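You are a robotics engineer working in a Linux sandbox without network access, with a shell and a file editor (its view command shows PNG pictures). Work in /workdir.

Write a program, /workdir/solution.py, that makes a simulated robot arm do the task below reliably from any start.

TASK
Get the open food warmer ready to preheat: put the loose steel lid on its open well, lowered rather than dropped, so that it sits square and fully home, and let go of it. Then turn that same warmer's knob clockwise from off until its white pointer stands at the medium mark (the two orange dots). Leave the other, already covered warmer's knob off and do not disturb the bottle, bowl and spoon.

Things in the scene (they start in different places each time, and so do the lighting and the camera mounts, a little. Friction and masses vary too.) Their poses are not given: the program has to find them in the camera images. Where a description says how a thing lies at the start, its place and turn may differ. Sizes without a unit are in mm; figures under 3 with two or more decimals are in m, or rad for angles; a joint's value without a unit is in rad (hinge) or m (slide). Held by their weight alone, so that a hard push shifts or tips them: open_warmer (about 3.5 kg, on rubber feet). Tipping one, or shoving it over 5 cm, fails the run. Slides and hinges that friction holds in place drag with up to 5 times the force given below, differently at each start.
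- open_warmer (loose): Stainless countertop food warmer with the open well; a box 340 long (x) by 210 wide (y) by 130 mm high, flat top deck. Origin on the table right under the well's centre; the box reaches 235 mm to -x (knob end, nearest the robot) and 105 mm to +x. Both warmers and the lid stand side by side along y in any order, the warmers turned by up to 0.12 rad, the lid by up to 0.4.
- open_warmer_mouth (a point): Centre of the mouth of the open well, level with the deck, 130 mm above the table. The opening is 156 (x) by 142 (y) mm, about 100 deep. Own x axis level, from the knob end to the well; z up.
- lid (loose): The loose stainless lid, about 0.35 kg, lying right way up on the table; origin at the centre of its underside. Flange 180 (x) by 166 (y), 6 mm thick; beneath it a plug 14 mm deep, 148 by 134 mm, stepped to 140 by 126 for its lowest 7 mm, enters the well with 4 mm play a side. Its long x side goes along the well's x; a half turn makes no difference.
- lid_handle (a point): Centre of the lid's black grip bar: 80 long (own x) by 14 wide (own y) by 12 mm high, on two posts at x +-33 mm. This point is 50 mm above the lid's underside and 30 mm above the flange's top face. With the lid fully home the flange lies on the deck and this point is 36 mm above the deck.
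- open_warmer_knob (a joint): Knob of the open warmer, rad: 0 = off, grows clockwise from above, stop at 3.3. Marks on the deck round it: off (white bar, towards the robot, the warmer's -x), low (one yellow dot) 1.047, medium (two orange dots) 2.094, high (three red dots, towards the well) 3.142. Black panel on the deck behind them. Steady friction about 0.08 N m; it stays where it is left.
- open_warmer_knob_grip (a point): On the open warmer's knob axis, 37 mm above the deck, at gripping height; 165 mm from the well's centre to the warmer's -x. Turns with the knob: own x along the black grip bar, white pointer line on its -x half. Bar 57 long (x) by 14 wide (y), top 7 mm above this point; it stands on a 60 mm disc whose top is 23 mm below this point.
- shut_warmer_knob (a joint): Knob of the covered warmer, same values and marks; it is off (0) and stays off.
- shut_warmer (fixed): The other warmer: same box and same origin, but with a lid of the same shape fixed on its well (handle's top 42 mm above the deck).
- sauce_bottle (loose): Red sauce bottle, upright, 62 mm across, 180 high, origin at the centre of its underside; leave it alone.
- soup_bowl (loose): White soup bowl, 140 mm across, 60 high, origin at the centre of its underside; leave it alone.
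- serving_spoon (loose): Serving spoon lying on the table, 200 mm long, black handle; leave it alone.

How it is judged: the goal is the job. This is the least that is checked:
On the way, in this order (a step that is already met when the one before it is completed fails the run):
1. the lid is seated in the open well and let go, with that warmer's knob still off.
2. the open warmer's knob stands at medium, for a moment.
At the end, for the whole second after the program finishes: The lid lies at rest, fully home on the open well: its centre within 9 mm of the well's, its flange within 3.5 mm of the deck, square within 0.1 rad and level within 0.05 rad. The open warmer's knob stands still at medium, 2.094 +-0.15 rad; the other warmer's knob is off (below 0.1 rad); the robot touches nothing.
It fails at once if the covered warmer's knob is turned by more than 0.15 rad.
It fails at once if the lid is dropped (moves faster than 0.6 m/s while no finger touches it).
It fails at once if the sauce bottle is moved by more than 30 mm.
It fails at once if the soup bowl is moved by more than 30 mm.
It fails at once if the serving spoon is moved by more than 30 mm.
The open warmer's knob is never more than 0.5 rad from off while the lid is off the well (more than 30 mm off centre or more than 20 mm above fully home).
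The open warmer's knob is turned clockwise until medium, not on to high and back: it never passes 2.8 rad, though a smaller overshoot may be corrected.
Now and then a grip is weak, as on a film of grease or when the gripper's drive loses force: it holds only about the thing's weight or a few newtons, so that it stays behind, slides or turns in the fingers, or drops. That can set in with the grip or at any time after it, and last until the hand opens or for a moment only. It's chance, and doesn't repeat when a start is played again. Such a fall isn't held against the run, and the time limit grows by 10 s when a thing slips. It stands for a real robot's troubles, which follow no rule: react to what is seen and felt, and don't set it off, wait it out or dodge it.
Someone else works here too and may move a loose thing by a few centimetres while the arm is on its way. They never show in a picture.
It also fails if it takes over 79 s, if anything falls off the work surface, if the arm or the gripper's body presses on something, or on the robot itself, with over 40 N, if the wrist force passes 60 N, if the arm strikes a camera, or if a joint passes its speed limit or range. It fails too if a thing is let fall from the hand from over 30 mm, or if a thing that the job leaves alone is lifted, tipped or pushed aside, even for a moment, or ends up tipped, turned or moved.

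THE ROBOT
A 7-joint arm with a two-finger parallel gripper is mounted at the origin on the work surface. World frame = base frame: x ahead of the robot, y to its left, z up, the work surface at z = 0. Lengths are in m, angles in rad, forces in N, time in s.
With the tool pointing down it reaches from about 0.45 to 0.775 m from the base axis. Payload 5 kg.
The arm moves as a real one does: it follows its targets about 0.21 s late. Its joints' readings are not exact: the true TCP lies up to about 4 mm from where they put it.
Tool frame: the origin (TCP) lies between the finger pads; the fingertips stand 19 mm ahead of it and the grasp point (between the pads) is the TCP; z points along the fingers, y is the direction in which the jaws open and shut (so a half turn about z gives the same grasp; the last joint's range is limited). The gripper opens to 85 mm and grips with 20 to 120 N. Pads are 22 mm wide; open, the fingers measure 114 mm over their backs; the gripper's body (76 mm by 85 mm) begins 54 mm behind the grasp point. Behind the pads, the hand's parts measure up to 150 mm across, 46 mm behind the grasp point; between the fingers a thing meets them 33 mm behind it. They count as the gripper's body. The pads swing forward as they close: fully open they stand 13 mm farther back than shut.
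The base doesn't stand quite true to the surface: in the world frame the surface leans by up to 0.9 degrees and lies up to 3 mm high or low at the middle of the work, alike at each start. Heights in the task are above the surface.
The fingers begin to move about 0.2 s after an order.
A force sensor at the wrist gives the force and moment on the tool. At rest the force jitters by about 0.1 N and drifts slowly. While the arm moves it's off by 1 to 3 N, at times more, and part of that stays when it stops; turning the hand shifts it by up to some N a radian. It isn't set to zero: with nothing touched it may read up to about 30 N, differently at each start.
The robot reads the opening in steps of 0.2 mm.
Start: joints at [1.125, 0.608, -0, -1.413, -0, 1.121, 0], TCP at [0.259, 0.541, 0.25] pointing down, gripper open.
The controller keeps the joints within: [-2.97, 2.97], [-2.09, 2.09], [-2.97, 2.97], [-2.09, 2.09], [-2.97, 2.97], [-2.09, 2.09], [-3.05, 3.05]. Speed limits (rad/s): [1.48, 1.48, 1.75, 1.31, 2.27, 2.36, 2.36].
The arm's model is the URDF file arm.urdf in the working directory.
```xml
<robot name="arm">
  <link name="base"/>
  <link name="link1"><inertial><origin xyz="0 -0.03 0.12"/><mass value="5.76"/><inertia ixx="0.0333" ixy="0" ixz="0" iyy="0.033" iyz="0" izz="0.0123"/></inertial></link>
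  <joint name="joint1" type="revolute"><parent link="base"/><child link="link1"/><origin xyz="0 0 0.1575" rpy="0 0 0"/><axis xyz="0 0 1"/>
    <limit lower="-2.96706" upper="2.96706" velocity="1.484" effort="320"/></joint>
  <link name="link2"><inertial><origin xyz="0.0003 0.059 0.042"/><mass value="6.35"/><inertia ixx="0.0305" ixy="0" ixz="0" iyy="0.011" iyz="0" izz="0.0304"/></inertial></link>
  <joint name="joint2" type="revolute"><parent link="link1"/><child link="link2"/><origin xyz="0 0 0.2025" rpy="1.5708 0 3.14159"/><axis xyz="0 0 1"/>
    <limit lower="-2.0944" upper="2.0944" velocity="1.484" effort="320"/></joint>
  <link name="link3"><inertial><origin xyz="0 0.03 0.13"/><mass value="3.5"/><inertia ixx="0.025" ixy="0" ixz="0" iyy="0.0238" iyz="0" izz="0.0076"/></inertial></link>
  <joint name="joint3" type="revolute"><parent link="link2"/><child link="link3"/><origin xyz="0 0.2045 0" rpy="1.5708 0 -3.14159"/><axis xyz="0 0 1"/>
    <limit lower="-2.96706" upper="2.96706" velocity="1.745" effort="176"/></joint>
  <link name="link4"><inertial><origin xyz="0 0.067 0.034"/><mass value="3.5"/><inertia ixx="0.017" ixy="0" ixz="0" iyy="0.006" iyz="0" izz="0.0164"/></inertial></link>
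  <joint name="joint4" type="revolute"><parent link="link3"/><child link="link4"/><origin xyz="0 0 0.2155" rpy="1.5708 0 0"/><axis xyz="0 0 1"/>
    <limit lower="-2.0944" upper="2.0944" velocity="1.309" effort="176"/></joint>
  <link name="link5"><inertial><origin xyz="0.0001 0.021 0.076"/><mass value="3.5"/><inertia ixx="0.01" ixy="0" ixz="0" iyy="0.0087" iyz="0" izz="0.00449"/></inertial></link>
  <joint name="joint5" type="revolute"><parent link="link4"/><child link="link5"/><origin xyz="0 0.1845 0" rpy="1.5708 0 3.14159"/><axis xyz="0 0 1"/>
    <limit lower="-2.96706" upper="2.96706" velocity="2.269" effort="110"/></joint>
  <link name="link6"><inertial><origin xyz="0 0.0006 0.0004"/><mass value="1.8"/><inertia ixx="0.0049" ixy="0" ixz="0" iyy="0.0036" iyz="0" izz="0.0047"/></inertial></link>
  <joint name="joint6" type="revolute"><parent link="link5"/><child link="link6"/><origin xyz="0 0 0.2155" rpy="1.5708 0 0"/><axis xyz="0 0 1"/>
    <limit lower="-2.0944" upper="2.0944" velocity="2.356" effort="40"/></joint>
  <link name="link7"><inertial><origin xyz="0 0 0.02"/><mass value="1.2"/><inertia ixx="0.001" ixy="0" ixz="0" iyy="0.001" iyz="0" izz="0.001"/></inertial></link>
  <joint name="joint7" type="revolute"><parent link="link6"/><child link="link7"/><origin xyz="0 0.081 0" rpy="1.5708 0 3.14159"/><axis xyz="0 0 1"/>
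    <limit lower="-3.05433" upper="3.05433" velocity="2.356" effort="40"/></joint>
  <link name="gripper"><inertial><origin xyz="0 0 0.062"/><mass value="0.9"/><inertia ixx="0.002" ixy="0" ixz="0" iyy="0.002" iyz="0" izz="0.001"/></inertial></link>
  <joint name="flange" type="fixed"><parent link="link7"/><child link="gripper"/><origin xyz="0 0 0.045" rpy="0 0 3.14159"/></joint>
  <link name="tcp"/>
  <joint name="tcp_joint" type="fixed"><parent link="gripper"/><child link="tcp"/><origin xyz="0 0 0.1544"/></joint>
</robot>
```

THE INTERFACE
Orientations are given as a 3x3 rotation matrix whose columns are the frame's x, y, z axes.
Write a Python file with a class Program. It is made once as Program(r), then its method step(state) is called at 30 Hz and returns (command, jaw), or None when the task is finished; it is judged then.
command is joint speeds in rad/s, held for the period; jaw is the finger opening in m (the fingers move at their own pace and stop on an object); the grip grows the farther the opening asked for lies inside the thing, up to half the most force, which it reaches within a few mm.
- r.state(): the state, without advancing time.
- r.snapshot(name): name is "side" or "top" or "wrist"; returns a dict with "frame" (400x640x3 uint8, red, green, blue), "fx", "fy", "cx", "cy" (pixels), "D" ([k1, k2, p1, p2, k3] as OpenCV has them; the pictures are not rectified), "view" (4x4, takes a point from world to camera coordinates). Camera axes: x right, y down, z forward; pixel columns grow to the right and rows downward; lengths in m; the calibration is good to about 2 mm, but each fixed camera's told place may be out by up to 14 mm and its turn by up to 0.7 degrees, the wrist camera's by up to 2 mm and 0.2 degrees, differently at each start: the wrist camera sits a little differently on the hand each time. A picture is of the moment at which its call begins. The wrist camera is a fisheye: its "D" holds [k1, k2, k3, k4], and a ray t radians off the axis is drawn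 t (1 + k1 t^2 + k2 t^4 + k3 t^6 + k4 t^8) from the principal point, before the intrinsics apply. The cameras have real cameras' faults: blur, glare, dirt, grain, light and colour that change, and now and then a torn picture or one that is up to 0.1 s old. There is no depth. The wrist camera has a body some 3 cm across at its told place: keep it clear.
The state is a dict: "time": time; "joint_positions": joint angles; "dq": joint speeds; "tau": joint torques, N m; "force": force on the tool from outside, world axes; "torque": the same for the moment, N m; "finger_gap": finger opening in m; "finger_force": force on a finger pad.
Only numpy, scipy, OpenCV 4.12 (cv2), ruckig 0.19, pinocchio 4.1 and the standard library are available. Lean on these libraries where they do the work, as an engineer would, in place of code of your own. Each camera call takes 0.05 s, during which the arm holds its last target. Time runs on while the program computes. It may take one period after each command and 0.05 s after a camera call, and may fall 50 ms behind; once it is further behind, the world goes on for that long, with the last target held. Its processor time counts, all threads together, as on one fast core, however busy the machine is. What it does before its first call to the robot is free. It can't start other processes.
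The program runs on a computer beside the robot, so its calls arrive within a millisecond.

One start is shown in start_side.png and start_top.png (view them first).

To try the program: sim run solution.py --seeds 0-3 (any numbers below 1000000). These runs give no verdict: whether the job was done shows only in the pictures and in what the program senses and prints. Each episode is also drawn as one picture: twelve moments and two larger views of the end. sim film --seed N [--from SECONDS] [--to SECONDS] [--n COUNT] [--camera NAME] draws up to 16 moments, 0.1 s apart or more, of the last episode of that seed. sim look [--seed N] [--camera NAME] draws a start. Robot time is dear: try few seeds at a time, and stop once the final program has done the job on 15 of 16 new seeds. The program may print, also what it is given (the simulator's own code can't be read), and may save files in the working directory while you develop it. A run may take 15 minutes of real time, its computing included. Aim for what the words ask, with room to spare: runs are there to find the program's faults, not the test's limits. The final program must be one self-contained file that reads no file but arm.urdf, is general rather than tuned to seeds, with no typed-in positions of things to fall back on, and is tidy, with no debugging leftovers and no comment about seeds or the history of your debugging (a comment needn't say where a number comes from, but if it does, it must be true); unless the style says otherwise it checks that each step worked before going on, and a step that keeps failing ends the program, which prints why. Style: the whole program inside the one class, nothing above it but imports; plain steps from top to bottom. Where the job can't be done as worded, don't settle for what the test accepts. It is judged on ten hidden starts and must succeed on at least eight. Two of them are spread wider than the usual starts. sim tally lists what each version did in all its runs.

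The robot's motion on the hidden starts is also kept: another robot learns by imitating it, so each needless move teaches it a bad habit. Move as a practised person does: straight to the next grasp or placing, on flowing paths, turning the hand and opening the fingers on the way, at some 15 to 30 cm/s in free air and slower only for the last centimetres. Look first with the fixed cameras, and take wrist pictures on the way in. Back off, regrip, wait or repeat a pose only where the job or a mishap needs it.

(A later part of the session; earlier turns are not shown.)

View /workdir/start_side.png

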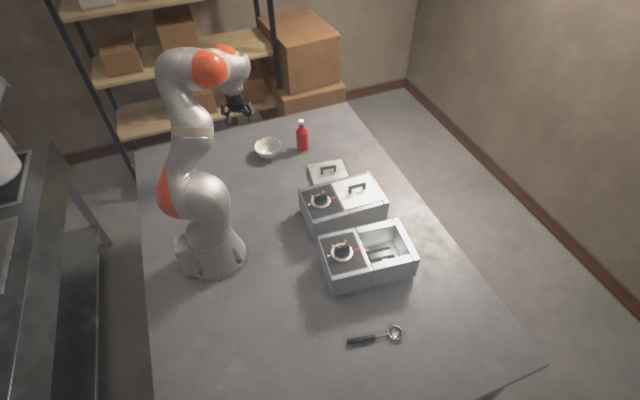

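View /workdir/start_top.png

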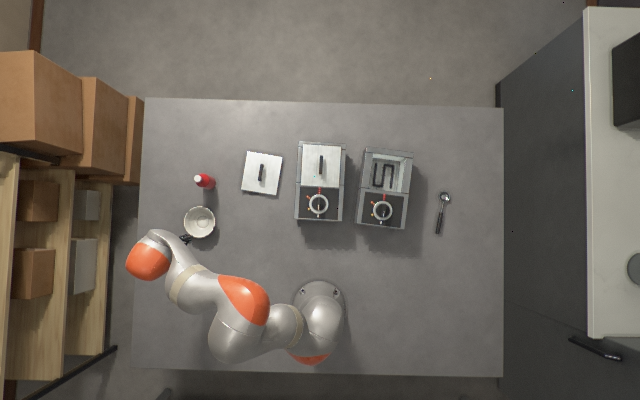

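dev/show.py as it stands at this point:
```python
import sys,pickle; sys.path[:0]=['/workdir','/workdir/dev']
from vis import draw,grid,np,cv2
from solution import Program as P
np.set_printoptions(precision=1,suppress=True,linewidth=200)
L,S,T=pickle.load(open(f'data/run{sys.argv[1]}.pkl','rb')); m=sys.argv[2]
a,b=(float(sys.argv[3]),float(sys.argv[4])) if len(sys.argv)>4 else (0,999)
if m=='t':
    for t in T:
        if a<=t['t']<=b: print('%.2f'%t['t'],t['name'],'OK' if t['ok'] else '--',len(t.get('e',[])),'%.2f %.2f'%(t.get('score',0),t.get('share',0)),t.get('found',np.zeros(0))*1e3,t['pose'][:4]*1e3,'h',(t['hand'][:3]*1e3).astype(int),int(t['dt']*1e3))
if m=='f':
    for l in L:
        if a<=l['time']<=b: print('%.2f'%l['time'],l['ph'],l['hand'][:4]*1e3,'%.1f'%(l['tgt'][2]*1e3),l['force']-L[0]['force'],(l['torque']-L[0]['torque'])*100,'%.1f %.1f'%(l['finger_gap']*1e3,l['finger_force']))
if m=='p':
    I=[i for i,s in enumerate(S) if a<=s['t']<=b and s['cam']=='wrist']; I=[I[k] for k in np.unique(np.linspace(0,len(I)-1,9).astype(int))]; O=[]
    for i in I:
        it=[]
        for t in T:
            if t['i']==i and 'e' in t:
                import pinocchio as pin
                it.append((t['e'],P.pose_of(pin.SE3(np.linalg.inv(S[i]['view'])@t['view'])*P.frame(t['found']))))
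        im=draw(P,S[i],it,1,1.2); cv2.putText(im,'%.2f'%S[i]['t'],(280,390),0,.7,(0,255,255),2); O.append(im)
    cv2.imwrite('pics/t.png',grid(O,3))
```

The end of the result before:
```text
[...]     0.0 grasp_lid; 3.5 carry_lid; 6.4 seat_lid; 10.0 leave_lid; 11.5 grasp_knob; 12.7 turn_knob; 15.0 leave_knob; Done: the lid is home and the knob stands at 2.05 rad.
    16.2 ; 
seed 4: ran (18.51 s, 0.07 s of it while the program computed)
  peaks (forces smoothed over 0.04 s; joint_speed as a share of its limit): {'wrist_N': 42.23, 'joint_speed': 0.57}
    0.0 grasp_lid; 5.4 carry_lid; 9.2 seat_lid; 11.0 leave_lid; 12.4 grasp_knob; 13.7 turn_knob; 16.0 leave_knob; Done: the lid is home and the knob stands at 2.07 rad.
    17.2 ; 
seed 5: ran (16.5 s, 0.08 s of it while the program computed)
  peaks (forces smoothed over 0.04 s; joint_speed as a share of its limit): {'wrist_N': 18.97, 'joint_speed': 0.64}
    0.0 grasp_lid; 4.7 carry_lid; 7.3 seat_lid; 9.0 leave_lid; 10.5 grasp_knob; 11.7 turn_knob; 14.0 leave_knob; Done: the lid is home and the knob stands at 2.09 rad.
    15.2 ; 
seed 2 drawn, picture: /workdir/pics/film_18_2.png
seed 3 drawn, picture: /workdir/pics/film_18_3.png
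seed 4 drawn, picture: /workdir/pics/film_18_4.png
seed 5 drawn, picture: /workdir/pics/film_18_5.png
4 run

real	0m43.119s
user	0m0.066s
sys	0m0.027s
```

```bash
cd /workdir; python3 dev/show.py 3 t 0 11.5; python3 dev/show.py 3 f 7 10.2 | awk 'NR%2'; python3 dev/show.py 4 f 10.3 11.3; python3 dev/show.py 4 t 3 10 | grep -v held; sim film --seed 2 --from 3.3 --to 4.2 --n 9 --camera wrist
```

```text
0.94 lid -- 134 0.75 0.78 [596.2 274.    1.9   5.9  -1.1   2.2] [600. 259.   0.   0.] h [339 472 250] 19
0.94 open -- 95 0.44 0.87 [599.9 -15.9  -3.4  38.    8.5   0.9] [605. -14.   0.  40.] h [339 472 250] 16
1.19 lid OK 134 0.73 0.76 [596.5 273.5   2.   13.3  -0.3   0.6] [596.5 273.5   2.   13.3] h [392 430 250] 19
1.19 open -- 114 0.55 0.78 [594.8  16.   -0.4  -8.2  -4.4   2.3] [605. -14.   0.  40.] h [392 430 250] 15
1.44 lid OK 134 0.73 0.81 [596.8 272.9   1.3  13.9  -2.3   0.9] [596.8 273.1   1.5  14. ] h [446 388 250] 19
1.44 open -- 161 0.54 0.80 [597.4 -15.1  -1.9  13.8   0.4   0.3] [605. -14.   0.  40.] h [446 388 250] 19
1.69 lid -- 134 0.83 0.71 [584.5 293.4   2.6  10.4   0.9   0.8] [596.8 273.1   1.5  14. ] h [502 348 250] 23
1.69 open OK 163 0.61 0.91 [597.2 -12.9  -1.1  13.3   0.6  -0. ] [597.2 -12.9  -1.1  13.3] h [502 348 250] 19
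1.94 lid OK 130 0.79 0.55 [587.6 290.8   0.6  39.   -0.3   0.5] [587.6 290.8   0.6  39. ] h [555 310 249] 19
1.94 open OK 165 0.62 0.82 [598.4 -12.3   0.1  11.8  -5.6   3.3] [598.3 -12.4  -0.3  12.5] h [555 310 249] 19
2.19 lid OK 124 0.82 0.97 [585.7 293.3   0.5   2.4  -0.3   1.6] [585.7 293.3   0.6   4.8] h [588 284 235] 19
2.19 open OK 155 0.56 0.81 [599.2  -7.9  -0.6  10.6  -4.7   3.4] [598.8 -10.3  -0.6  11.7] h [588 284 235] 22
2.44 lid OK 115 0.90 0.96 [585.7 293.5   0.1   1.4  -1.5   3.3] [585.7 293.4   0.3   3. ] h [594 281 185] 15
2.44 open OK 136 0.58 0.76 [599.7 -11.8   1.1  26.9  -4.    3.5] [599.1 -10.7   0.   17.1] h [594 281 185] 15
2.69 lid OK 109 0.73 0.83 [586.1 293.8  -0.6   0.2  -0.7   1.2] [585.9 293.6   0.    1.8] h [592 285 119] 18
2.94 lid OK 88 0.79 0.70 [586.5 294.1  -0.8  -1.5  -2.6   1.9] [586.2 293.9  -0.3   0.2] h [588 289  66] 7
3.56 held OK 63 0.76 0.75 [  0.4   0.6 -48.4  -1.5   1.    0.6] [  0.4   0.6 -48.4  -1.5] h [586 293  47] 4
3.81 held OK 63 0.76 0.79 [  0.4   0.7 -48.5  -1.9   0.2   0.7] [  0.4   0.6 -48.5  -1.7] h [586 293  50] 12
4.06 held OK 63 0.67 0.75 [  0.3   0.6 -52.   -2.5   0.4   1.1] [  0.2   0.6 -49.7  -2.5] h [586 293  80] 11
4.31 held OK 63 0.60 0.84 [  0.3   0.8 -52.2  -3.3  -2.    1.2] [  0.2   0.7 -50.5  -3. ] h [586 294 142] 7
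4.56 held OK 64 0.65 0.80 [  0.2   0.8 -51.5  -4.6  -3.6   1.9] [  0.2   0.8 -50.8  -3.8] h [587 293 206] 7
4.56 open OK 176 0.56 0.72 [599.8 -11.2   0.6  14.2  -1.4   3.1] [599.3 -10.9   0.1  16.3] h [587 293 206] 19
4.81 held OK 64 0.63 0.83 [  0.2   0.7 -51.2  -5.1  -5.2   1.9] [  0.2   0.7 -51.   -4.4] h [588 275 242] 8
4.81 open OK 175 0.58 0.67 [598.3  -7.9   0.6  -8.8  -5.3   4.4] [599.  -10.    0.3   9.3] h [588 275 242] 11
5.06 held OK 64 0.69 0.84 [  0.3   0.7 -51.8  -3.1  -4.9   1.6] [  0.2   0.8 -51.2  -4.1] h [590 224 250] 7
5.06 open -- 154 0.68 0.76 [598.8  -2.3   2.6  12.7  -2.3   4.4] [599.  -10.    0.3   9.3] h [590 224 250] 11
5.31 held OK 64 0.58 0.81 [  0.2   0.7 -51.4  -4.2  -6.9   0.8] [  0.2   0.7 -51.3  -4.2] h [593 157 250] 9
5.31 open OK 80 0.73 0.61 [599.4  -8.   -1.4  17.7  -2.3   4.5] [599.2  -9.1  -0.1  12.1] h [593 157 250] 17
5.56 held OK 64 0.61 0.83 [  0.3   0.8 -51.9  -2.5  -5.9   1.4] [  0.2   0.8 -51.5  -3.6] h [595  87 251] 8
5.56 open OK 43 0.55 0.60 [599.3  -7.   -1.3  15.2  -2.4   3.6] [599.2  -7.9  -0.4  13.7] h [595  87 251] 8
5.81 held OK 64 0.76 0.80 [  0.4   0.5 -51.3   0.1  -9.    1.5] [  0.3   0.7 -51.4  -2.3] h [596  26 250] 12
5.81 open -- 0 0.00 0.00 [] [599.2  -7.9  -0.4  13.7] h [596  26 250] 0
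6.06 held OK 64 0.77 0.83 [  0.1   0.7 -51.4  -1.1  -9.2   1.3] [  0.2   0.7 -51.4  -1.9] h [597  -3 236] 11
6.06 open -- 0 0.00 0.00 [] [599.2  -7.9  -0.4  13.7] h [597  -3 236] 0
6.31 held OK 64 0.78 0.86 [  0.    0.7 -51.3  -1.7  -9.9   1.8] [  0.1   0.7 -51.4  -1.8] h [598  -8 202] 11
6.31 open OK 21 0.74 1.00 [599.1  -7.9  -0.4  19.3  -2.4   3.3] [599.1  -7.9  -0.4  16.3] h [598  -8 202] 12
6.56 held OK 64 0.68 0.83 [  0.    0.7 -51.1  -2.2 -11.3   1.2] [  0.1   0.7 -51.3  -1.9] h [599  -8 189] 8
6.56 open OK 35 0.66 1.00 [599.2  -4.8  -0.8  18.4  -3.3   4.2] [599.   -6.1   0.5  18.4] h [599  -8 189] 3
6.81 held OK 64 0.63 0.84 [  0.1   0.7 -51.3  -1.6 -11.    1.7] [  0.1   0.7 -51.3  -1.8] h [599  -8 184] 12
6.81 open OK 35 0.65 1.00 [599.1  -5.   -0.4  18.4  -3.2   4. ] [599.   -5.8   0.6  18.7] h [599  -8 184] 12
10.36 lid OK 83 0.64 0.67 [601.3  -6.  115.4  20.6  -2.3   4.2] [601.3  -6.  115.4  20.5] h [601  -6 166] 15
10.36 body OK 45 0.71 0.98 [599.3  -4.2  -1.5  18.2  -3.3   4.9] [599.3  -4.2  -1.3  18.2] h [601  -6 166] 8
10.61 lid OK 85 0.69 0.74 [601.3  -5.8 115.4  19.4  -5.5   4.4] [601.3  -5.9 115.4  19.9] h [601  -6 170] 11
10.61 body OK 45 0.70 0.98 [599.2  -4.2  -1.6  19.2  -3.    5.9] [599.3  -4.2  -1.5  18.8] h [601  -6 170] 7
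10.86 lid OK 96 0.75 0.72 [601.1  -5.8 115.5  19.8  -6.4   2.8] [601.2  -5.8 115.4  19.8] h [600  -6 196] 7
10.86 body OK 48 0.62 0.96 [599.2  -4.3  -1.7  19.8  -3.    4.7] [599.2  -4.3  -1.6  19.1] h [600  -6 196] 8
11.11 lid OK 112 0.77 0.73 [600.5  -6.1 115.2  23.2  -5.9   4.8] [600.9  -6.  115.3  20.9] h [582  -6 221] 19
11.11 body OK 54 0.68 0.91 [598.9  -4.6  -1.7  19.   -4.    6. ] [599.1  -4.4  -1.6  19. ] h [582  -6 221] 12
11.36 lid OK 122 0.75 0.83 [598.9  -6.6 115.1  23.5  -4.6   6.2] [600.   -6.4 115.4  21.6] h [537  -6 226] 11
11.36 body OK 82 0.72 0.83 [599.4  -4.5  -1.5  11.2  -4.1   7.6] [599.3  -4.4  -1.5  14.9] h [537  -6 226] 8
7.03 seat_lid [599.4  -8.2 180.3  18.5] 175.7 [-0.  -0.6 -4.1] [-1.4  1.6  3.7] 12.8 62.6
7.09 seat_lid [599.3  -8.1 178.9  18.6] 174.3 [ 0.3 -0.4 -3.8] [-1.9  1.2  3. ] 12.8 62.6
7.16 seat_lid [599.3  -8.  177.6  18.7] 173.0 [-0.1 -0.4 -4.1] [-0.8  1.6  3.6] 12.8 62.6
7.22 seat_lid [599.3  -7.8 176.3  18.9] 171.7 [ 0.4 -0.1 -4.1] [-0.5  1.8  3.9] 12.8 62.6
7.29 seat_lid [599.3  -7.7 174.9  19. ] 170.7 [-0.4 -0.2 -2.8] [-1.4  5.2  3.1] 12.8 62.8
7.36 seat_lid [599.5  -7.5 173.7  19.2] 174.4 [0.4 3.6 1.5] [57.4  8.1 -6.6] 12.8 63.3
7.42 seat_lid [599.3  -7.4 172.8  19.3] 175.5 [-0.5  0.8 -5. ] [19.7  6.  -3.7] 12.8 62.6
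7.49 seat_lid [599.2  -7.5 173.1  19.2] 177.2 [-0.2  0.7 -4.5] [26.1  2.5 -2.9] 12.8 62.6
7.56 seat_lid [599.3  -7.8 173.9  19.4] 177.7 [ 0.1  1.7 -4.7] [48.1 -0.  -9.1] 12.8 62.6
7.62 seat_lid [599.4  -8.4 175.   19.7] 177.7 [ 0.1  4.  -4.8] [104.5  -0.9 -21.5] 12.8 62.6
7.69 seat_lid [599.5  -8.9 176.   20. ] 177.7 [-0.4  6.4 -4.9] [170.1   5.1 -28.1] 12.8 62.5
7.76 seat_lid [599.6  -9.6 176.7  20.3] 177.7 [-0.3 -0.5 -4. ] [ 6.   0.8 -1.9] 12.8 62.6
7.83 seat_lid [599.7 -10.1 177.1  20.3] 177.4 [-0.2 -0.4 -4.1] [-2.9  1.8  3.5] 12.8 62.6
7.89 seat_lid [599.7 -10.3 177.3  20.4] 176.1 [-0.2 -0.1 -4.1] [-1.   2.4  4.5] 12.8 62.6
7.96 seat_lid [599.7 -10.4 177.3  20.4] 174.7 [-0.  -0.3 -4. ] [-1.2  2.1  3. ] 12.8 62.6
8.03 seat_lid [599.7 -10.4 176.8  20.4] 173.4 [-0.2 -0.1 -3.6] [-0.8  1.8  3.6] 12.8 62.6
8.09 seat_lid [599.7 -10.4 176.   20.5] 172.1 [-0.1 -0.2 -3.9] [-1.4  2.   3.8] 12.8 62.6
8.16 seat_lid [599.7 -10.4 175.   20.5] 170.8 [-0.4  0.  -2.3] [-5.7  1.9  2.9] 12.8 62.9
8.22 seat_lid [599.8 -10.4 174.   20.5] 174.5 [-0.5  1.2  3.4] [-13.3   6.3   2.5] 12.8 63.6
8.29 seat_lid [599.9 -10.3 173.3  20.6] 175.6 [-0.4  2.9  6.5] [-2.3  7.6 -3.7] 12.8 63.8
8.36 seat_lid [599.9 -10.3 173.6  20.6] 177.4 [-0.5 -0.5  3.3] [-53.6  10.4  -2.4] 12.8 63.3
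8.43 seat_lid [600.  -10.1 174.3  20.4] 178.0 [-0.2 -1.8 -0.4] [-46.8   3.    3. ] 12.8 63.0
8.49 seat_lid [600.2  -9.3 175.3  20.4] 178.0 [-0.2 -0.4 -4.4] [1.7 1.9 3.2] 12.8 62.6
8.56 seat_lid [600.5  -8.3 176.3  20.5] 178.0 [ 0.3 -0.  -4.4] [0.5 2.1 2.8] 12.8 62.6
8.62 seat_lid [600.7  -7.6 176.9  20.5] 178.0 [ 0.1  0.1 -4.2] [0.3 1.1 3.6] 12.8 62.6
8.69 seat_lid [600.9  -7.2 177.3  20.5] 177.9 [-0.1  0.  -4.1] [-0.3  2.6  3.5] 12.8 62.6
8.76 seat_lid [601.   -7.  177.6  20.5] 177.0 [-0.2  0.1 -4.2] [-0.1  1.8  4.3] 12.8 62.6
8.82 seat_lid [601.1  -6.9 177.6  20.5] 175.7 [-0.4 -0.  -4.1] [-0.8  2.1  3.2] 12.8 62.6
8.89 seat_lid [601.1  -6.8 177.4  20.5] 174.3 [-0.1 -0.1 -4.1] [-0.7  1.4  3.6] 12.8 62.6
8.96 seat_lid [601.1  -6.7 176.7  20.5] 173.0 [ 0.2 -0.2 -4.1] [-0.2  1.7  3.8] 12.8 62.6
9.03 seat_lid [601.1  -6.7 175.8  20.5] 171.7 [ 0.2 -0.1 -4.1] [-0.9  1.4  3.7] 12.8 62.6
9.09 seat_lid [601.1  -6.7 174.7  20.5] 170.7 [-0.1 -0.1 -4. ] [-0.3  2.2  2.6] 12.8 62.6
9.16 seat_lid [601.1  -6.7 173.4  20.5] 171.0 [-0.1 -0.3 -4.1] [-0.9  3.3  3.3] 12.8 62.6
9.22 seat_lid [601.1  -6.7 172.3  20.5] 170.8 [-0.2 -0.2 -4.4] [-1.1  1.9  3.2] 12.8 62.6
9.29 seat_lid [601.1  -6.7 171.6  20.5] 170.3 [-0.4 -0.3 -4. ] [-1.1  2.2  3.4] 12.8 62.6
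9.36 seat_lid [601.1  -6.7 171.2  20.5] 169.8 [-0.4 -0.2 -4. ] [-0.3  2.5  3.3] 12.8 62.6
9.43 seat_lid [601.1  -6.7 170.8  20.5] 169.4 [-0.4 -0.3 -4. ] [-0.3  2.4  3.8] 12.8 62.6
9.49 seat_lid [601.1  -6.7 170.3  20.5] 168.9 [-0.2 -0.4 -3.9] [-0.9  0.8  3.2] 12.8 62.6
9.56 seat_lid [601.1  -6.7 169.9  20.5] 168.4 [-0.1 -0.6 -3.6] [0.1 2.2 4.2] 12.8 62.6
9.62 seat_lid [601.1  -6.7 169.5  20.5] 168.0 [-0.1 -0.1 -3.9] [-1.9  2.   2.9] 12.8 62.6
9.69 seat_lid [601.1  -6.7 169.   20.5] 167.5 [-0.1 -0.3 -3.9] [-1.4  1.4  3.7] 12.8 62.6
9.76 seat_lid [601.1  -6.7 168.5  20.5] 167.0 [-0.  -0.3 -3.7] [-1.4  1.6  2.7] 12.8 62.6
9.82 seat_lid [601.1  -6.7 168.1  20.5] 166.6 [-0.1 -0.3 -4. ] [-0.1  1.5  3.9] 12.8 62.6
9.89 seat_lid [601.1  -6.7 167.6  20.5] 166.1 [-0.1 -0.4 -3.9] [-1.4  2.8  2.8] 12.8 62.6
9.96 seat_lid [601.1  -6.6 167.2  20.5] 165.6 [-0.2 -0.1 -2.9] [-4.2  0.4  4.3] 12.8 62.8
10.03 leave_lid [601.2  -6.6 166.9  20.5] 167.0 [-2.6 -0.1 11. ] [-5.3 51.3  3.2] 12.8 64.5
10.09 leave_lid [601.3  -6.7 166.9  20.5] 167.0 [-2.9 -0.  12.9] [-6.7 57.9  3.2] 12.8 65.0
10.16 leave_lid [601.3  -6.7 167.   20.5] 167.0 [-2.  -0.   8.1] [-5.6 40.4  3.2] 12.8 64.4
10.31 seat_lid [ 590.5  250.8  167.5 -108.7] 164.9 [ 0.2  0.3 -3.5] [-4.4 -0.9  6.2] 13.1 58.4
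10.34 seat_lid [ 590.5  250.9  166.9 -108.6] 165.0 [ 0.   0.2 -3.8] [-3.8 -0.4  5.4] 13.1 58.4
10.38 seat_lid [ 590.5  250.9  166.4 -108.5] 164.8 [-0.1  0.4 -4. ] [-3.7  0.4  5.7] 13.1 58.4
10.41 seat_lid [ 590.5  250.9  165.9 -108.4] 164.5 [-0.3  0.3 -3.9] [-4.3  0.1  6. ] 13.1 58.4
10.44 seat_lid [ 590.5  251.   165.6 -108.4] 164.3 [-0.1  0.4 -3.5] [-4.7 -0.5  6. ] 13.1 58.4
10.47 seat_lid [ 590.5  251.   165.4 -108.3] 164.1 [-0.1  0.3 -3.3] [-4.2 -1.2  5.9] 13.1 58.4
10.51 seat_lid [ 590.5  251.   165.2 -108.2] 163.8 [-0.2  0.3 -3.4] [-3.3  0.2  5.7] 13.1 58.4
10.54 seat_lid [ 590.5  251.   165.  -108.2] 163.6 [-0.1  0.4 -3.2] [-4.3 -0.6  5. ] 13.1 58.4
10.57 seat_lid [ 590.5  251.1  164.7 -108.2] 163.4 [ 0.   0.5 -3.4] [-3.7 -1.   5.3] 13.1 58.4
10.61 seat_lid [ 590.5  251.1  164.5 -108.1] 163.1 [ 0.   0.6 -3.3] [-3.4 -0.6  5.5] 13.1 58.4
10.64 seat_lid [ 590.5  251.1  164.3 -108.1] 162.9 [ 0.1  0.4 -3.4] [-3.5 -0.5  5.6] 13.1 58.4
10.68 seat_lid [ 590.5  251.1  164.1 -108. ] 162.7 [ 0.2  0.4 -3.3] [-2.8 -0.6  5.2] 13.1 58.4
10.71 seat_lid [ 590.5  251.1  163.9 -108. ] 162.4 [ 0.1  0.4 -3.5] [-4.1 -0.9  6.3] 13.1 58.4
10.74 seat_lid [ 590.5  251.2  163.7 -108. ] 162.2 [-0.1  0.3 -3.6] [-2.9 -1.6  5.6] 13.1 58.4
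10.78 seat_lid [ 590.5  251.2  163.4 -107.9] 162.0 [-0.1  0.2 -3.6] [-3.8 -1.1  6.6] 13.1 58.4
10.81 seat_lid [ 590.5  251.2  163.2 -107.9] 161.7 [ 0.1  0.3 -3.3] [-4.5  2.8  6.2] 13.1 58.5
10.84 seat_lid [ 590.5  251.2  163.  -107.9] 161.5 [ 0.2  0.3 -2.7] [-7.2  2.6  6.3] 13.1 58.5
10.88 seat_lid [ 590.5  251.2  162.8 -107.8] 161.3 [ 0.1  0.7 -2.3] [-8.2  4.1  5. ] 13.1 58.6
10.91 seat_lid [ 590.5  251.3  162.6 -107.8] 161.0 [ 0.   0.9 -1.5] [-9.7  6.5  4.4] 13.1 58.7
10.94 seat_lid [ 590.5  251.3  162.3 -107.7] 160.8 [ 0.2  1.1 -0.9] [-11.9   8.4   4.3] 13.1 58.8
10.97 seat_lid [ 590.5  251.3  162.1 -107.7] 162.1 [ 0.2  1.3 -0.2] [-14.8   9.8   4.4] 13.1 58.8
11.01 leave_lid [ 590.6  251.4  161.9 -107.6] 162.1 [-0.   1.4  0.6] [-17.7   9.7   3.8] 13.1 58.9
11.04 leave_lid [ 590.6  251.4  161.7 -107.6] 162.1 [0.  1.5 1. ] [-18.9   9.2   4.7] 13.1 59.0
11.07 leave_lid [ 590.6  251.4  161.7 -107.6] 162.1 [0.4 1.3 1.6] [-22.4   7.8   3.6] 13.1 59.0
11.11 leave_lid [ 590.6  251.4  161.7 -107.6] 162.1 [0.2 1.  0.8] [-22.7   7.6   5.5] 13.1 58.9
11.14 leave_lid [ 590.5  251.4  161.8 -107.6] 162.1 [0.2 0.7 0.5] [-26.6  12.2   4.2] 13.1 58.8
11.18 leave_lid [ 590.5  251.3  161.8 -107.6] 162.1 [0.2 0.7 0.3] [-28.8  10.8   3.7] 13.1 58.8
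11.21 leave_lid [ 590.5  251.3  161.9 -107.7] 162.1 [0.1 0.5 0. ] [-29.9   9.6   4.1] 13.1 58.8
11.24 leave_lid [ 590.5  251.3  161.9 -107.7] 162.1 [-0.2  0.5  0.3] [-3.8 -1.4  5.3] 16.6 0.0
11.28 leave_lid [ 590.5  251.3  162.  -107.7] 162.1 [0.  0.6 0.5] [-2.  -2.8  6.7] 21.5 0.0
3.01 lid OK 134 0.69 0.65 [ 566.4 -358.1   -3.3  -77.     1.3    0.2] [ 566.4 -358.1   -3.3  -77. ] h [464 -98 250] 15
3.01 open OK 288 0.71 0.65 [ 592.3  249.9   -1.4 -137.9    2.9    2.8] [ 592.3  249.9   -1.4 -137.9] h [464 -98 250] 27
3.26 lid OK 134 0.81 0.75 [ 566.7 -358.8   -3.2  -78.9    1.1   -0.5] [ 566.7 -358.8   -3.2  -78.7] h [ 484 -164  250] 19
3.26 open OK 287 0.72 0.68 [ 593.2  252.9   -1.4 -126.3    3.7    3.5] [ 593.1  252.1   -1.3 -129.1] h [ 484 -164  250] 28
3.51 lid OK 134 0.90 0.81 [ 567.1 -358.3   -1.9  -75.    -1.4    0.3] [ 566.9 -358.5   -2.6  -76.8] h [ 507 -228  250] 19
3.51 open OK 277 0.69 0.74 [ 593.7  252.6   -0.4 -129.8    6.3    3.3] [ 593.3  252.3   -1.  -129.3] h [ 507 -228  250] 30
3.76 lid OK 134 0.94 0.82 [ 567.5 -358.7   -0.1  -79.    -3.1    1.5] [ 567.2 -358.7   -1.7  -78.2] h [ 529 -288  250] 19
3.76 open OK 277 0.65 0.81 [ 593.8  253.4   -0.  -108.3    9.     6.3] [ 593.5  252.5   -0.7 -124. ] h [ 529 -288  250] 23
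4.01 lid OK 125 0.94 0.90 [ 568.  -359.9   -1.4  -83.1   -1.4    3.2] [ 567.7 -359.5   -1.7  -80.5] h [ 546 -336  236] 11
4.01 open OK 278 0.63 0.75 [ 595.9  253.9   -1.5 -100.7    8.8   -7.7] [ 593.9  252.7   -0.9 -119.4] h [ 546 -336  236] 20
4.26 lid OK 116 0.92 0.86 [ 568.4 -360.3   -3.4  -79.9   -2.5    2.5] [ 568.  -360.    -2.2  -80.7] h [ 555 -353  186] 11
4.26 open OK 256 0.41 0.66 [ 593.8  251.    -0.8 -115.1   10.     8.5] [ 593.9  252.5   -0.9 -118.7] h [ 555 -353  186] 19
4.51 lid OK 112 0.84 0.86 [ 568.7 -360.3   -3.   -80.6   -4.2    2.5] [ 568.4 -360.2   -2.5  -80.9] h [ 560 -357  119] 15
4.76 lid OK 93 0.74 0.80 [ 569.2 -360.5   -3.   -78.4   -5.6    4.6] [ 568.8 -360.3   -2.7  -80.2] h [ 564 -358   65] 17
6.41 open OK 277 0.45 0.77 [ 594.6  251.4   -1.4 -113.7    9.1    4.8] [ 594.   252.4   -0.9 -117.9] h [ 569 -359  204] 28
6.66 open OK 279 0.59 0.82 [ 594.6  252.9    0.6 -111.4   11.6    3.3] [ 594.1  252.5   -0.8 -116.7] h [ 571 -341  240] 26
6.91 open OK 277 0.62 0.81 [ 594.3  252.5    0.5 -109.5   11.1    2.7] [ 594.1  252.5   -0.6 -115.4] h [ 574 -290  247] 27
7.16 open OK 257 0.63 0.71 [ 593.9  252.6    0.1 -109.8    9.7    3.2] [ 594.1  252.5   -0.5 -114.2] h [ 576 -223  248] 15
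7.41 open OK 236 0.66 0.65 [ 593.1  253.1   -0.1 -116.     6.5    4.2] [ 593.9  252.6   -0.4 -114.7] h [ 579 -153  248] 24
7.66 open OK 225 0.65 0.69 [ 592.5  251.7    0.  -111.1    5.3    4.2] [ 593.5  252.4   -0.3 -113.9] h [581 -83 248] 23
7.91 open OK 198 0.61 0.76 [ 591.8  253.3   -1.2 -115.1    5.6    1.6] [ 593.   252.6   -0.5 -114.4] h [583 -13 248] 19
8.16 open OK 130 0.65 0.70 [ 591.   250.6   -0.8 -115.2    7.4    1.6] [ 592.3  251.9   -0.6 -114.3] h [586  55 248] 15
8.41 open OK 58 0.56 0.62 [ 590.6  251.7   -1.  -103.7    6.3    1.3] [ 591.5  251.9   -0.8 -111.7] h [588 125 248] 6
8.66 open -- 0 0.00 0.00 [] [ 591.5  251.9   -0.8 -111.7] h [589 192 248] 0
8.91 open -- 0 0.00 0.00 [] [ 591.5  251.9   -0.8 -111.7] h [590 236 237] 0
9.16 open OK 21 0.57 1.00 [ 590.3  252.    -0.9 -106.2    6.     0.5] [ 590.8  252.1   -1.  -109.6] h [590 248 203] 8
9.41 open OK 35 0.56 0.97 [ 590.7  254.6   -1.8 -106.9    5.3    2.1] [ 590.8  253.5   -1.1 -107.4] h [590 249 186] 8
9.66 open OK 35 0.50 0.97 [ 590.8  254.6   -2.  -106.9    4.8    2.4] [ 590.7  253.9   -1.3 -106.8] h [590 249 180] 7
picture: /workdir/pics/part_0_2.png
```

View /workdir/pics/part_0_2.png

```bash
cd /workdir; python3 dev/show.py 4 f 5.1 5.8;python3 dev/show.py 4 f 13.3 16.4 | awk 'NR%2'; python3 dev/show.py 3 f 3.4 4.3;python3 dev/show.py 3 t 14 20; python3 dev/show.py 3 p 4.5 6.9
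```

View /workdir/pics/t.png

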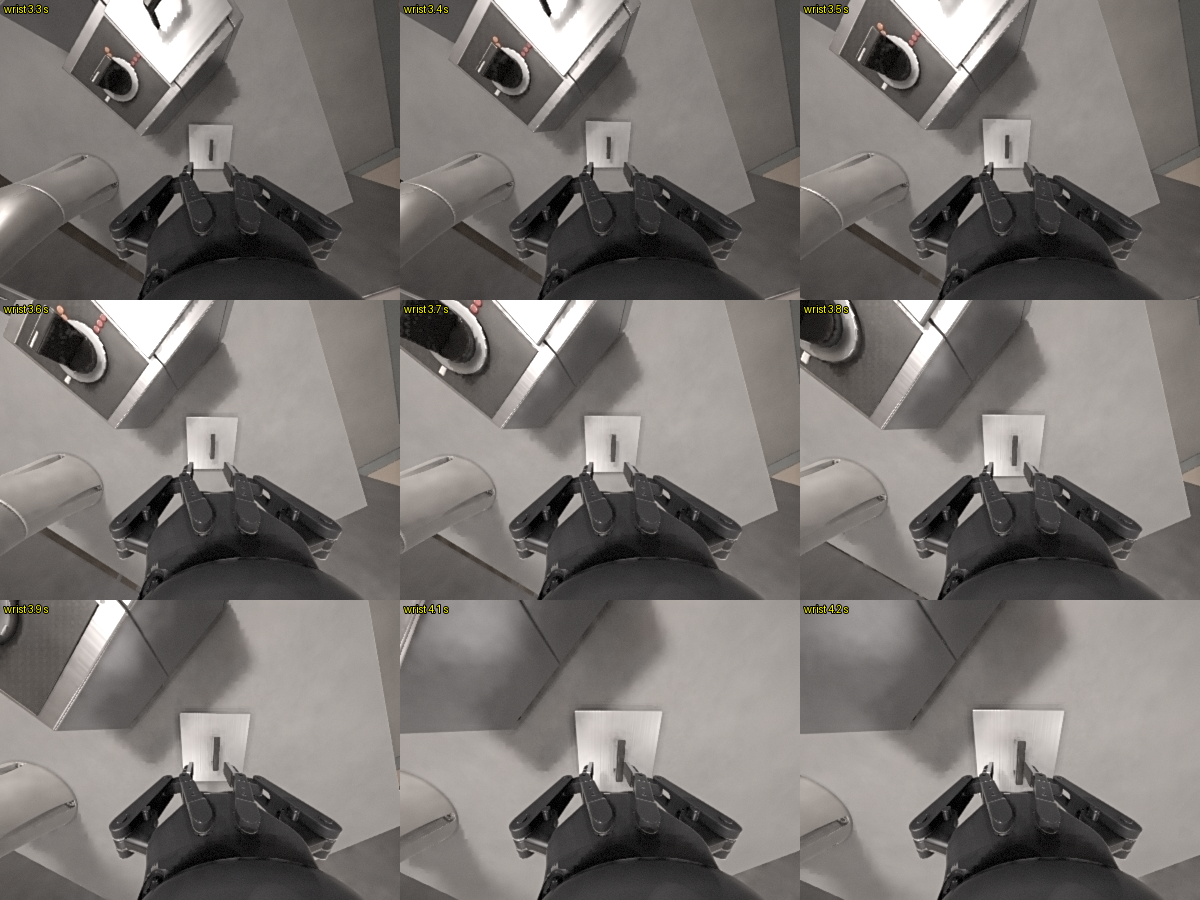

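```text
5.11 grasp_lid [ 568.6 -360.    46.2  -79.6] 45.3 [ 0.   0.7 -0.4] [ 0.3 -3.6  4.6] 50.0 0.0
5.14 grasp_lid [ 568.7 -360.1   46.   -79.7] 45.3 [ 0.2  0.8 -0.4] [-0.4 -4.3  5. ] 46.4 0.0
5.17 grasp_lid [ 568.7 -360.1   45.8  -79.9] 45.3 [ 0.3  0.7 -0.2] [ 0.4 -4.6  5. ] 41.7 0.0
5.21 grasp_lid [ 568.8 -360.1   45.7  -79.9] 45.3 [ 0.4  0.6 -0.2] [ 0.3 -4.8  5.4] 36.7 0.0
5.24 grasp_lid [ 568.8 -360.1   45.6  -80. ] 45.3 [ 0.4  0.6 -0.3] [-1.  -3.6  4.7] 31.8 0.0
5.28 grasp_lid [ 568.9 -360.2   45.5  -80. ] 45.3 [0.2 0.5 0.1] [-0.1 -3.5  5.7] 26.7 0.0
5.31 grasp_lid [ 568.9 -360.2   45.4  -80.1] 45.3 [0.3 0.4 0. ] [-0.3 -5.1  4.9] 21.6 0.0
5.34 grasp_lid [ 568.9 -360.2   45.4  -80.1] 45.3 [0.2 0.3 0.1] [ 0.3 -3.5  4.9] 16.7 0.0
5.38 carry_lid [ 568.9 -360.2   45.4  -80.2] 45.5 [-0.2  1.8  2.7] [11.1  1.1  4.1] 13.1 58.3
5.41 carry_lid [ 569.  -360.2   45.5  -80.1] 47.4 [-0.4  1.   4.5] [ 8.7 10.1  4.1] 13.1 59.0
5.49 carry_lid [ 569.  -360.2   45.5  -80.2] 49.5 [0.  0.9 3.2] [5.7 1.3 4.3] 13.1 58.9
5.53 carry_lid [ 569.  -360.2   45.5  -80.2] 52.3 [0.5 0.4 0.6] [-0.9 -9.5  3.6] 13.1 58.6
5.56 carry_lid [ 568.9 -360.2   45.6  -80.2] 56.0 [ 0.2  0.8 -4.4] [-0.6 -3.   5. ] 13.1 58.4
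5.59 carry_lid [ 568.8 -360.1   46.   -80.2] 60.4 [ 0.3  0.9 -4.5] [ 2.1 -1.5  5. ] 13.1 58.4
5.62 carry_lid [ 568.8 -360.1   46.8  -80.2] 70.0 [ 0.1  0.7 -4.8] [ 1.9 -2.5  4.7] 13.1 58.4
5.66 carry_lid [ 568.7 -360.    48.1  -80.2] 82.0 [ 0.   1.1 -5. ] [ 0.6 -2.1  4.4] 13.1 58.4
5.74 carry_lid [ 568.7 -360.    54.4  -80.1] 89.9 [ 0.8  0.  -3.4] [ 1.  -1.2  5.6] 13.1 58.4
5.78 carry_lid [ 568.8 -360.1   57.8  -80.1] 98.6 [ 0.1 -0.2 -4. ] [-2.5 -6.5  5. ] 13.1 58.4
13.31 grasp_knob [ 427.8  269.6  169.5 -105.1] 165.1 [-0.1  0.9 -0.2] [-3.5 -3.2  5. ] 50.0 0.0
13.38 grasp_knob [ 428.   269.8  167.4 -105.6] 165.1 [-0.   0.8 -0. ] [-1.8 -2.9  6. ] 50.0 0.0
13.44 grasp_knob [ 428.2  269.9  166.3 -106. ] 165.1 [0.4 0.7 0.1] [-0.3 -3.3  5. ] 50.0 0.0
13.51 grasp_knob [ 428.4  270.   165.7 -106.3] 165.1 [ 0.2  0.4 -0.2] [-1.9 -3.9  5.9] 46.4 0.0
13.57 grasp_knob [ 428.4  270.   165.4 -106.4] 165.1 [ 0.2  0.5 -0.3] [-1.8 -3.6  5.9] 36.7 0.0
13.64 grasp_knob [ 428.5  269.6  165.5 -106.9] 165.1 [ -3.5 -13.9  32. ] [-380.2   82.6    3.6] 26.9 15.3
13.71 turn_knob [ 428.7  269.5  165.8 -107.1] 165.1 [-3.3 -1.4 31.8] [ 33.7 122.2   6.4] 17.1 18.0
13.78 turn_knob [ 428.9  270.2  166.  -106.8] 165.1 [-3.7 -4.7 35.6] [-140.3   93.5   -7.3] 13.1 68.3
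13.84 turn_knob [ 428.9  270.2  166.  -107. ] 165.1 [-4.  -4.9 36.4] [-137.1   99.8   -2.6] 13.1 68.5
13.91 turn_knob [ 428.9  270.2  166.  -109.1] 165.1 [-4.1 -4.9 36.5] [-140.5   99.9   11.5] 13.1 68.5
13.97 turn_knob [ 428.9  270.2  166.  -116.2] 165.1 [-4.1 -4.7 36.9] [-145.3   97.3   33. ] 13.1 68.6
14.04 turn_knob [ 428.9  270.2  166.  -131.9] 165.1 [-4.  -4.6 37.2] [-149.6   97.6   32.2] 13.1 68.6
14.11 turn_knob [ 428.9  270.2  166.  -158. ] 165.1 [-3.6 -4.8 36.7] [-152.9   97.5   32.1] 13.1 68.7
14.18 turn_knob [ 428.9  270.2  166.  -195.9] 165.1 [-3.7 -5.3 37.3] [-159.8   98.1   32.9] 13.1 68.7
14.24 turn_knob [ 428.9  270.2  166.  -246.2] 165.1 [-4.1 -6.  37.3] [-168.2   98.5   33.7] 13.1 68.7
14.31 turn_knob [ 428.9  270.1  166.  -308.6] 165.1 [-4.4 -5.6 36.9] [-176.4   99.6   34.6] 13.1 68.8
14.38 turn_knob [ 428.9  270.1  166.  -380.5] 165.1 [-4.4 -6.6 38.1] [-188.5  103.4   35.5] 13.1 68.8
14.44 turn_knob [ 428.9  270.1  166.  -458.5] 165.1 [-4.  -7.6 38.7] [-198.5  106.3   37. ] 13.1 68.9
14.51 turn_knob [ 428.9  270.   166.  -540.4] 165.1 [-4.2 -7.8 39.3] [-208.   111.8   37.9] 13.1 68.9
14.57 turn_knob [ 428.9  270.   166.  -624.4] 165.1 [-4.7 -7.2 39.3] [-216.7  117.5   39. ] 13.1 69.0
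14.64 turn_knob [ 428.9  270.   166.  -709.6] 165.1 [-5.  -7.3 39. ] [-224.8  124.6   40.1] 13.1 69.0
14.71 turn_knob [ 428.8  270.   166.  -795.5] 165.1 [-5.7 -7.  38.9] [-230.7  131.4   40.9] 13.1 69.1
14.78 turn_knob [ 428.8  269.9  166.  -881.7] 165.1 [-5.1 -8.2 39.5] [-234.1  140.7   43. ] 13.1 69.1
14.84 turn_knob [ 428.8  269.9  166.  -968.2] 165.1 [-5.1 -7.6 39.8] [-235.5  151.4   43.9] 13.1 69.1
14.91 turn_knob [  428.7   269.9   166.  -1054.7] 165.1 [-5.4 -7.7 39.2] [-236.6  161.5   44.8] 13.1 69.1
14.97 turn_knob [  428.7   269.8   166.  -1141.3] 165.1 [-6.2 -7.  40.2] [-233.4  171.1   45. ] 13.1 69.1
15.04 turn_knob [  428.7   269.8   166.  -1227.9] 165.1 [-6.6 -7.4 40.6] [-229.4  183.1   46.4] 13.1 69.2
15.11 turn_knob [  428.7   269.8   165.9 -1314.5] 165.1 [-7.2 -6.2 40.4] [-223.2  194.4   46.6] 13.1 69.2
15.18 turn_knob [  428.6   269.8   166.  -1401.1] 165.1 [-7.2 -5.8 39.8] [-212.5  207.1   47.9] 13.1 69.2
15.24 turn_knob [  428.6   269.7   165.9 -1487.8] 165.1 [-7.4 -6.4 40.9] [-203.5  218.8   48.4] 13.1 69.2
15.31 turn_knob [  428.6   269.7   165.9 -1574.4] 165.1 [-7.3 -5.  40.7] [-188.4  231.2   48.7] 13.1 69.1
15.38 turn_knob [  428.5   269.7   166.  -1661. ] 165.1 [-8.  -4.6 41.1] [-173.4  244.4   50.1] 13.1 69.1
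15.44 turn_knob [  428.5   269.7   165.9 -1747.5] 165.1 [-9.  -3.2 41.5] [-154.4  254.2   49.5] 13.1 69.0
15.51 turn_knob [  428.4   269.6   166.  -1832.5] 165.1 [-9.1 -2.7 40.6] [-136.2  264.7   50.9] 13.1 69.0
15.57 turn_knob [  428.4   269.6   165.9 -1912.9] 165.1 [-9.5 -1.8 40.8] [-115.8  273.1   51.2] 13.1 68.9
15.64 turn_knob [  428.4   269.6   166.  -1985.4] 165.1 [-9.1 -1.2 40.7] [-95.4 277.6  50.5] 13.1 68.8
15.71 turn_knob [  428.3   269.6   166.  -2047.8] 165.1 [-9.3 -0.6 40.1] [-75.3 277.4  50.1] 13.1 68.6
15.78 turn_knob [  428.3   269.6   166.  -2098.6] 165.1 [-8.9  0.5 39.6] [-55.6 272.6  49.5] 13.1 68.5
15.84 turn_knob [  428.3   269.5   166.  -2137.1] 165.1 [-8.6  1.8 38.4] [-35.4 258.3  48.4] 13.1 68.3
15.91 turn_knob [  428.2   269.5   166.  -2163.3] 165.1 [-6.9  2.5 37.2] [-19.8 235.1  48.8] 13.1 68.0
15.97 turn_knob [  428.2   269.5   166.  -2179.4] 165.1 [-6.1  3.2 36.2] [ -6.4 214.4  50. ] 13.1 67.8
16.04 leave_knob [  428.1   269.5   166.  -2188.7] 165.1 [-5.4  3.3 35.5] [  2.  197.7  48.8] 13.1 67.7
16.11 leave_knob [  428.1   269.5   166.  -2193.8] 165.1 [-4.9  3.6 35.2] [  6.6 190.4  49.6] 13.1 67.6
16.18 leave_knob [  428.1   269.5   166.  -2196.7] 165.1 [-5.   3.8 35.2] [ 10.2 186.4  49.1] 13.1 67.5
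16.24 leave_knob [  428.2   269.5   165.9 -2198.3] 165.1 [ 6.4 -4.3 23.1] [-107.5 -117.    21.6] 16.6 11.6
16.31 leave_knob [  428.7   269.    165.7 -2199.9] 165.1 [ 6.5 -3.4 10.2] [ -73.9 -115.7   20.5] 26.2 5.1
16.38 leave_knob [  428.2   268.9   165.4 -2200.4] 166.4 [ 0.2  0.1 -0.1] [-8.3 -0.4 22.5] 36.4 0.0
3.42 grasp_lid [586.3 293.8  47.9   0.6] 47.7 [-0.2 -0.3 -0.5] [-0.   0.   3.6] 26.7 0.0
3.46 grasp_lid [586.3 293.9  47.9   0.5] 47.7 [-0.3 -0.4 -0.4] [-0.4  0.1  3.2] 21.6 0.0
3.49 grasp_lid [586.3 293.9  47.8   0.4] 47.7 [-0.1 -0.5 -0.2] [-1.2  1.   2.8] 16.7 0.0
3.52 carry_lid [586.3 293.9  47.8   0.3] 47.9 [-0.9 -1.3  1.5] [-18.    1.5   6.1] 13.0 58.4
3.56 carry_lid [586.4 294.   47.9   0.3] 49.7 [-0.7 -0.8  4.6] [-8.8 10.6  4.7] 13.0 59.2
3.64 carry_lid [586.4 294.   47.9   0.3] 51.8 [-0.5 -0.5  3.1] [-2.7  8.3  5.5] 13.0 59.2
3.67 carry_lid [586.4 294.   47.9   0.3] 54.7 [ 0.1 -0.3  0.5] [ 2.6 -3.5  5.1] 13.0 58.9
3.71 carry_lid [586.3 293.9  48.    0.2] 58.3 [-0.2 -0.2 -4.9] [-0.   0.9  3.9] 13.0 58.4
3.74 carry_lid [586.2 293.9  48.4   0.2] 62.8 [-0.1 -0.1 -4.8] [-0.4  3.3  3.5] 13.0 58.4
3.77 carry_lid [586.1 293.8  49.2   0.2] 72.4 [-0.  -0.3 -5.1] [0.  2.2 3.8] 13.0 58.4
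3.81 carry_lid [586.1 293.8  50.5   0.2] 84.4 [ 0.3  0.2 -5.3] [-0.1  1.9  3.5] 13.0 58.4
3.89 carry_lid [586.  293.8  56.8   0.2] 92.3 [-0.3 -0.1 -4.4] [-0.8  3.1  3.7] 13.0 58.4
3.92 carry_lid [586.2 293.9  60.2   0.2] 101.0 [ 0.8  0.3 -4.6] [ 1.1 -2.6  4.1] 13.0 58.4
3.96 carry_lid [586.1 293.9  64.    0.2] 110.1 [-0.1 -0.3 -4.5] [1.6 1.4 3.8] 13.4 31.7
3.99 carry_lid [586.1 293.8  68.7   0.2] 119.4 [-0.2 -0.9 -7.1] [-2.4  8.   3.3] 12.8 62.7
4.03 carry_lid [586.1 293.9  74.3   0.2] 135.7 [ 0.2 -0.8 -6.1] [-0.1  1.1  4.1] 12.8 62.5
4.06 carry_lid [586.2 293.9  80.7   0.2] 152.1 [ 0.3 -1.3 -5. ] [0.8 1.  2.6] 12.8 62.5
4.14 carry_lid [586.4 294.  100.    0.2] 161.4 [ 0.4 -0.5 -4.1] [-0.7  4.3  4.5] 12.8 62.5
4.17 carry_lid [586.7 294.1 108.    0.2] 170.7 [ 1.1  0.3 -4.3] [ 2.9 -4.2  4.1] 12.8 62.6
4.21 carry_lid [586.7 294.1 116.    0.2] 180.1 [ 1.4  0.  -5.5] [-1.1  3.4  4.6] 12.8 62.6
4.24 carry_lid [586.7 294.1 124.4   0.2] 189.4 [ 0.7 -0.3 -5.4] [-0.   2.2  4.1] 12.8 62.6
4.28 carry_lid [586.7 294.1 133.2   0.2] 204.9 [ 0.9 -0.2 -4.4] [-0.4  1.7  3.2] 12.8 62.6
15.79 body OK 130 0.75 0.72 [598.6  -5.8  -2.    9.4  -2.6   9.7] [598.5  -4.9  -1.2   9.4] h [435  -5 188] 20
15.79 knob OK 50 0.75 0.86 [  436.1    -5.5   167.4 -2053.1    -3.8     9.7] [2062.5] h [435  -5 188] 11
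16.04 body OK 147 0.78 0.73 [598.6  -5.3  -1.6   8.7   0.4  10.1] [598.5  -5.   -1.3   9.3] h [435  -5 221] 23
16.04 knob OK 50 0.77 0.96 [  436.4    -5.6   167.3 -2033.     -3.3     9.7] [2042.3] h [435  -5 221] 11
```

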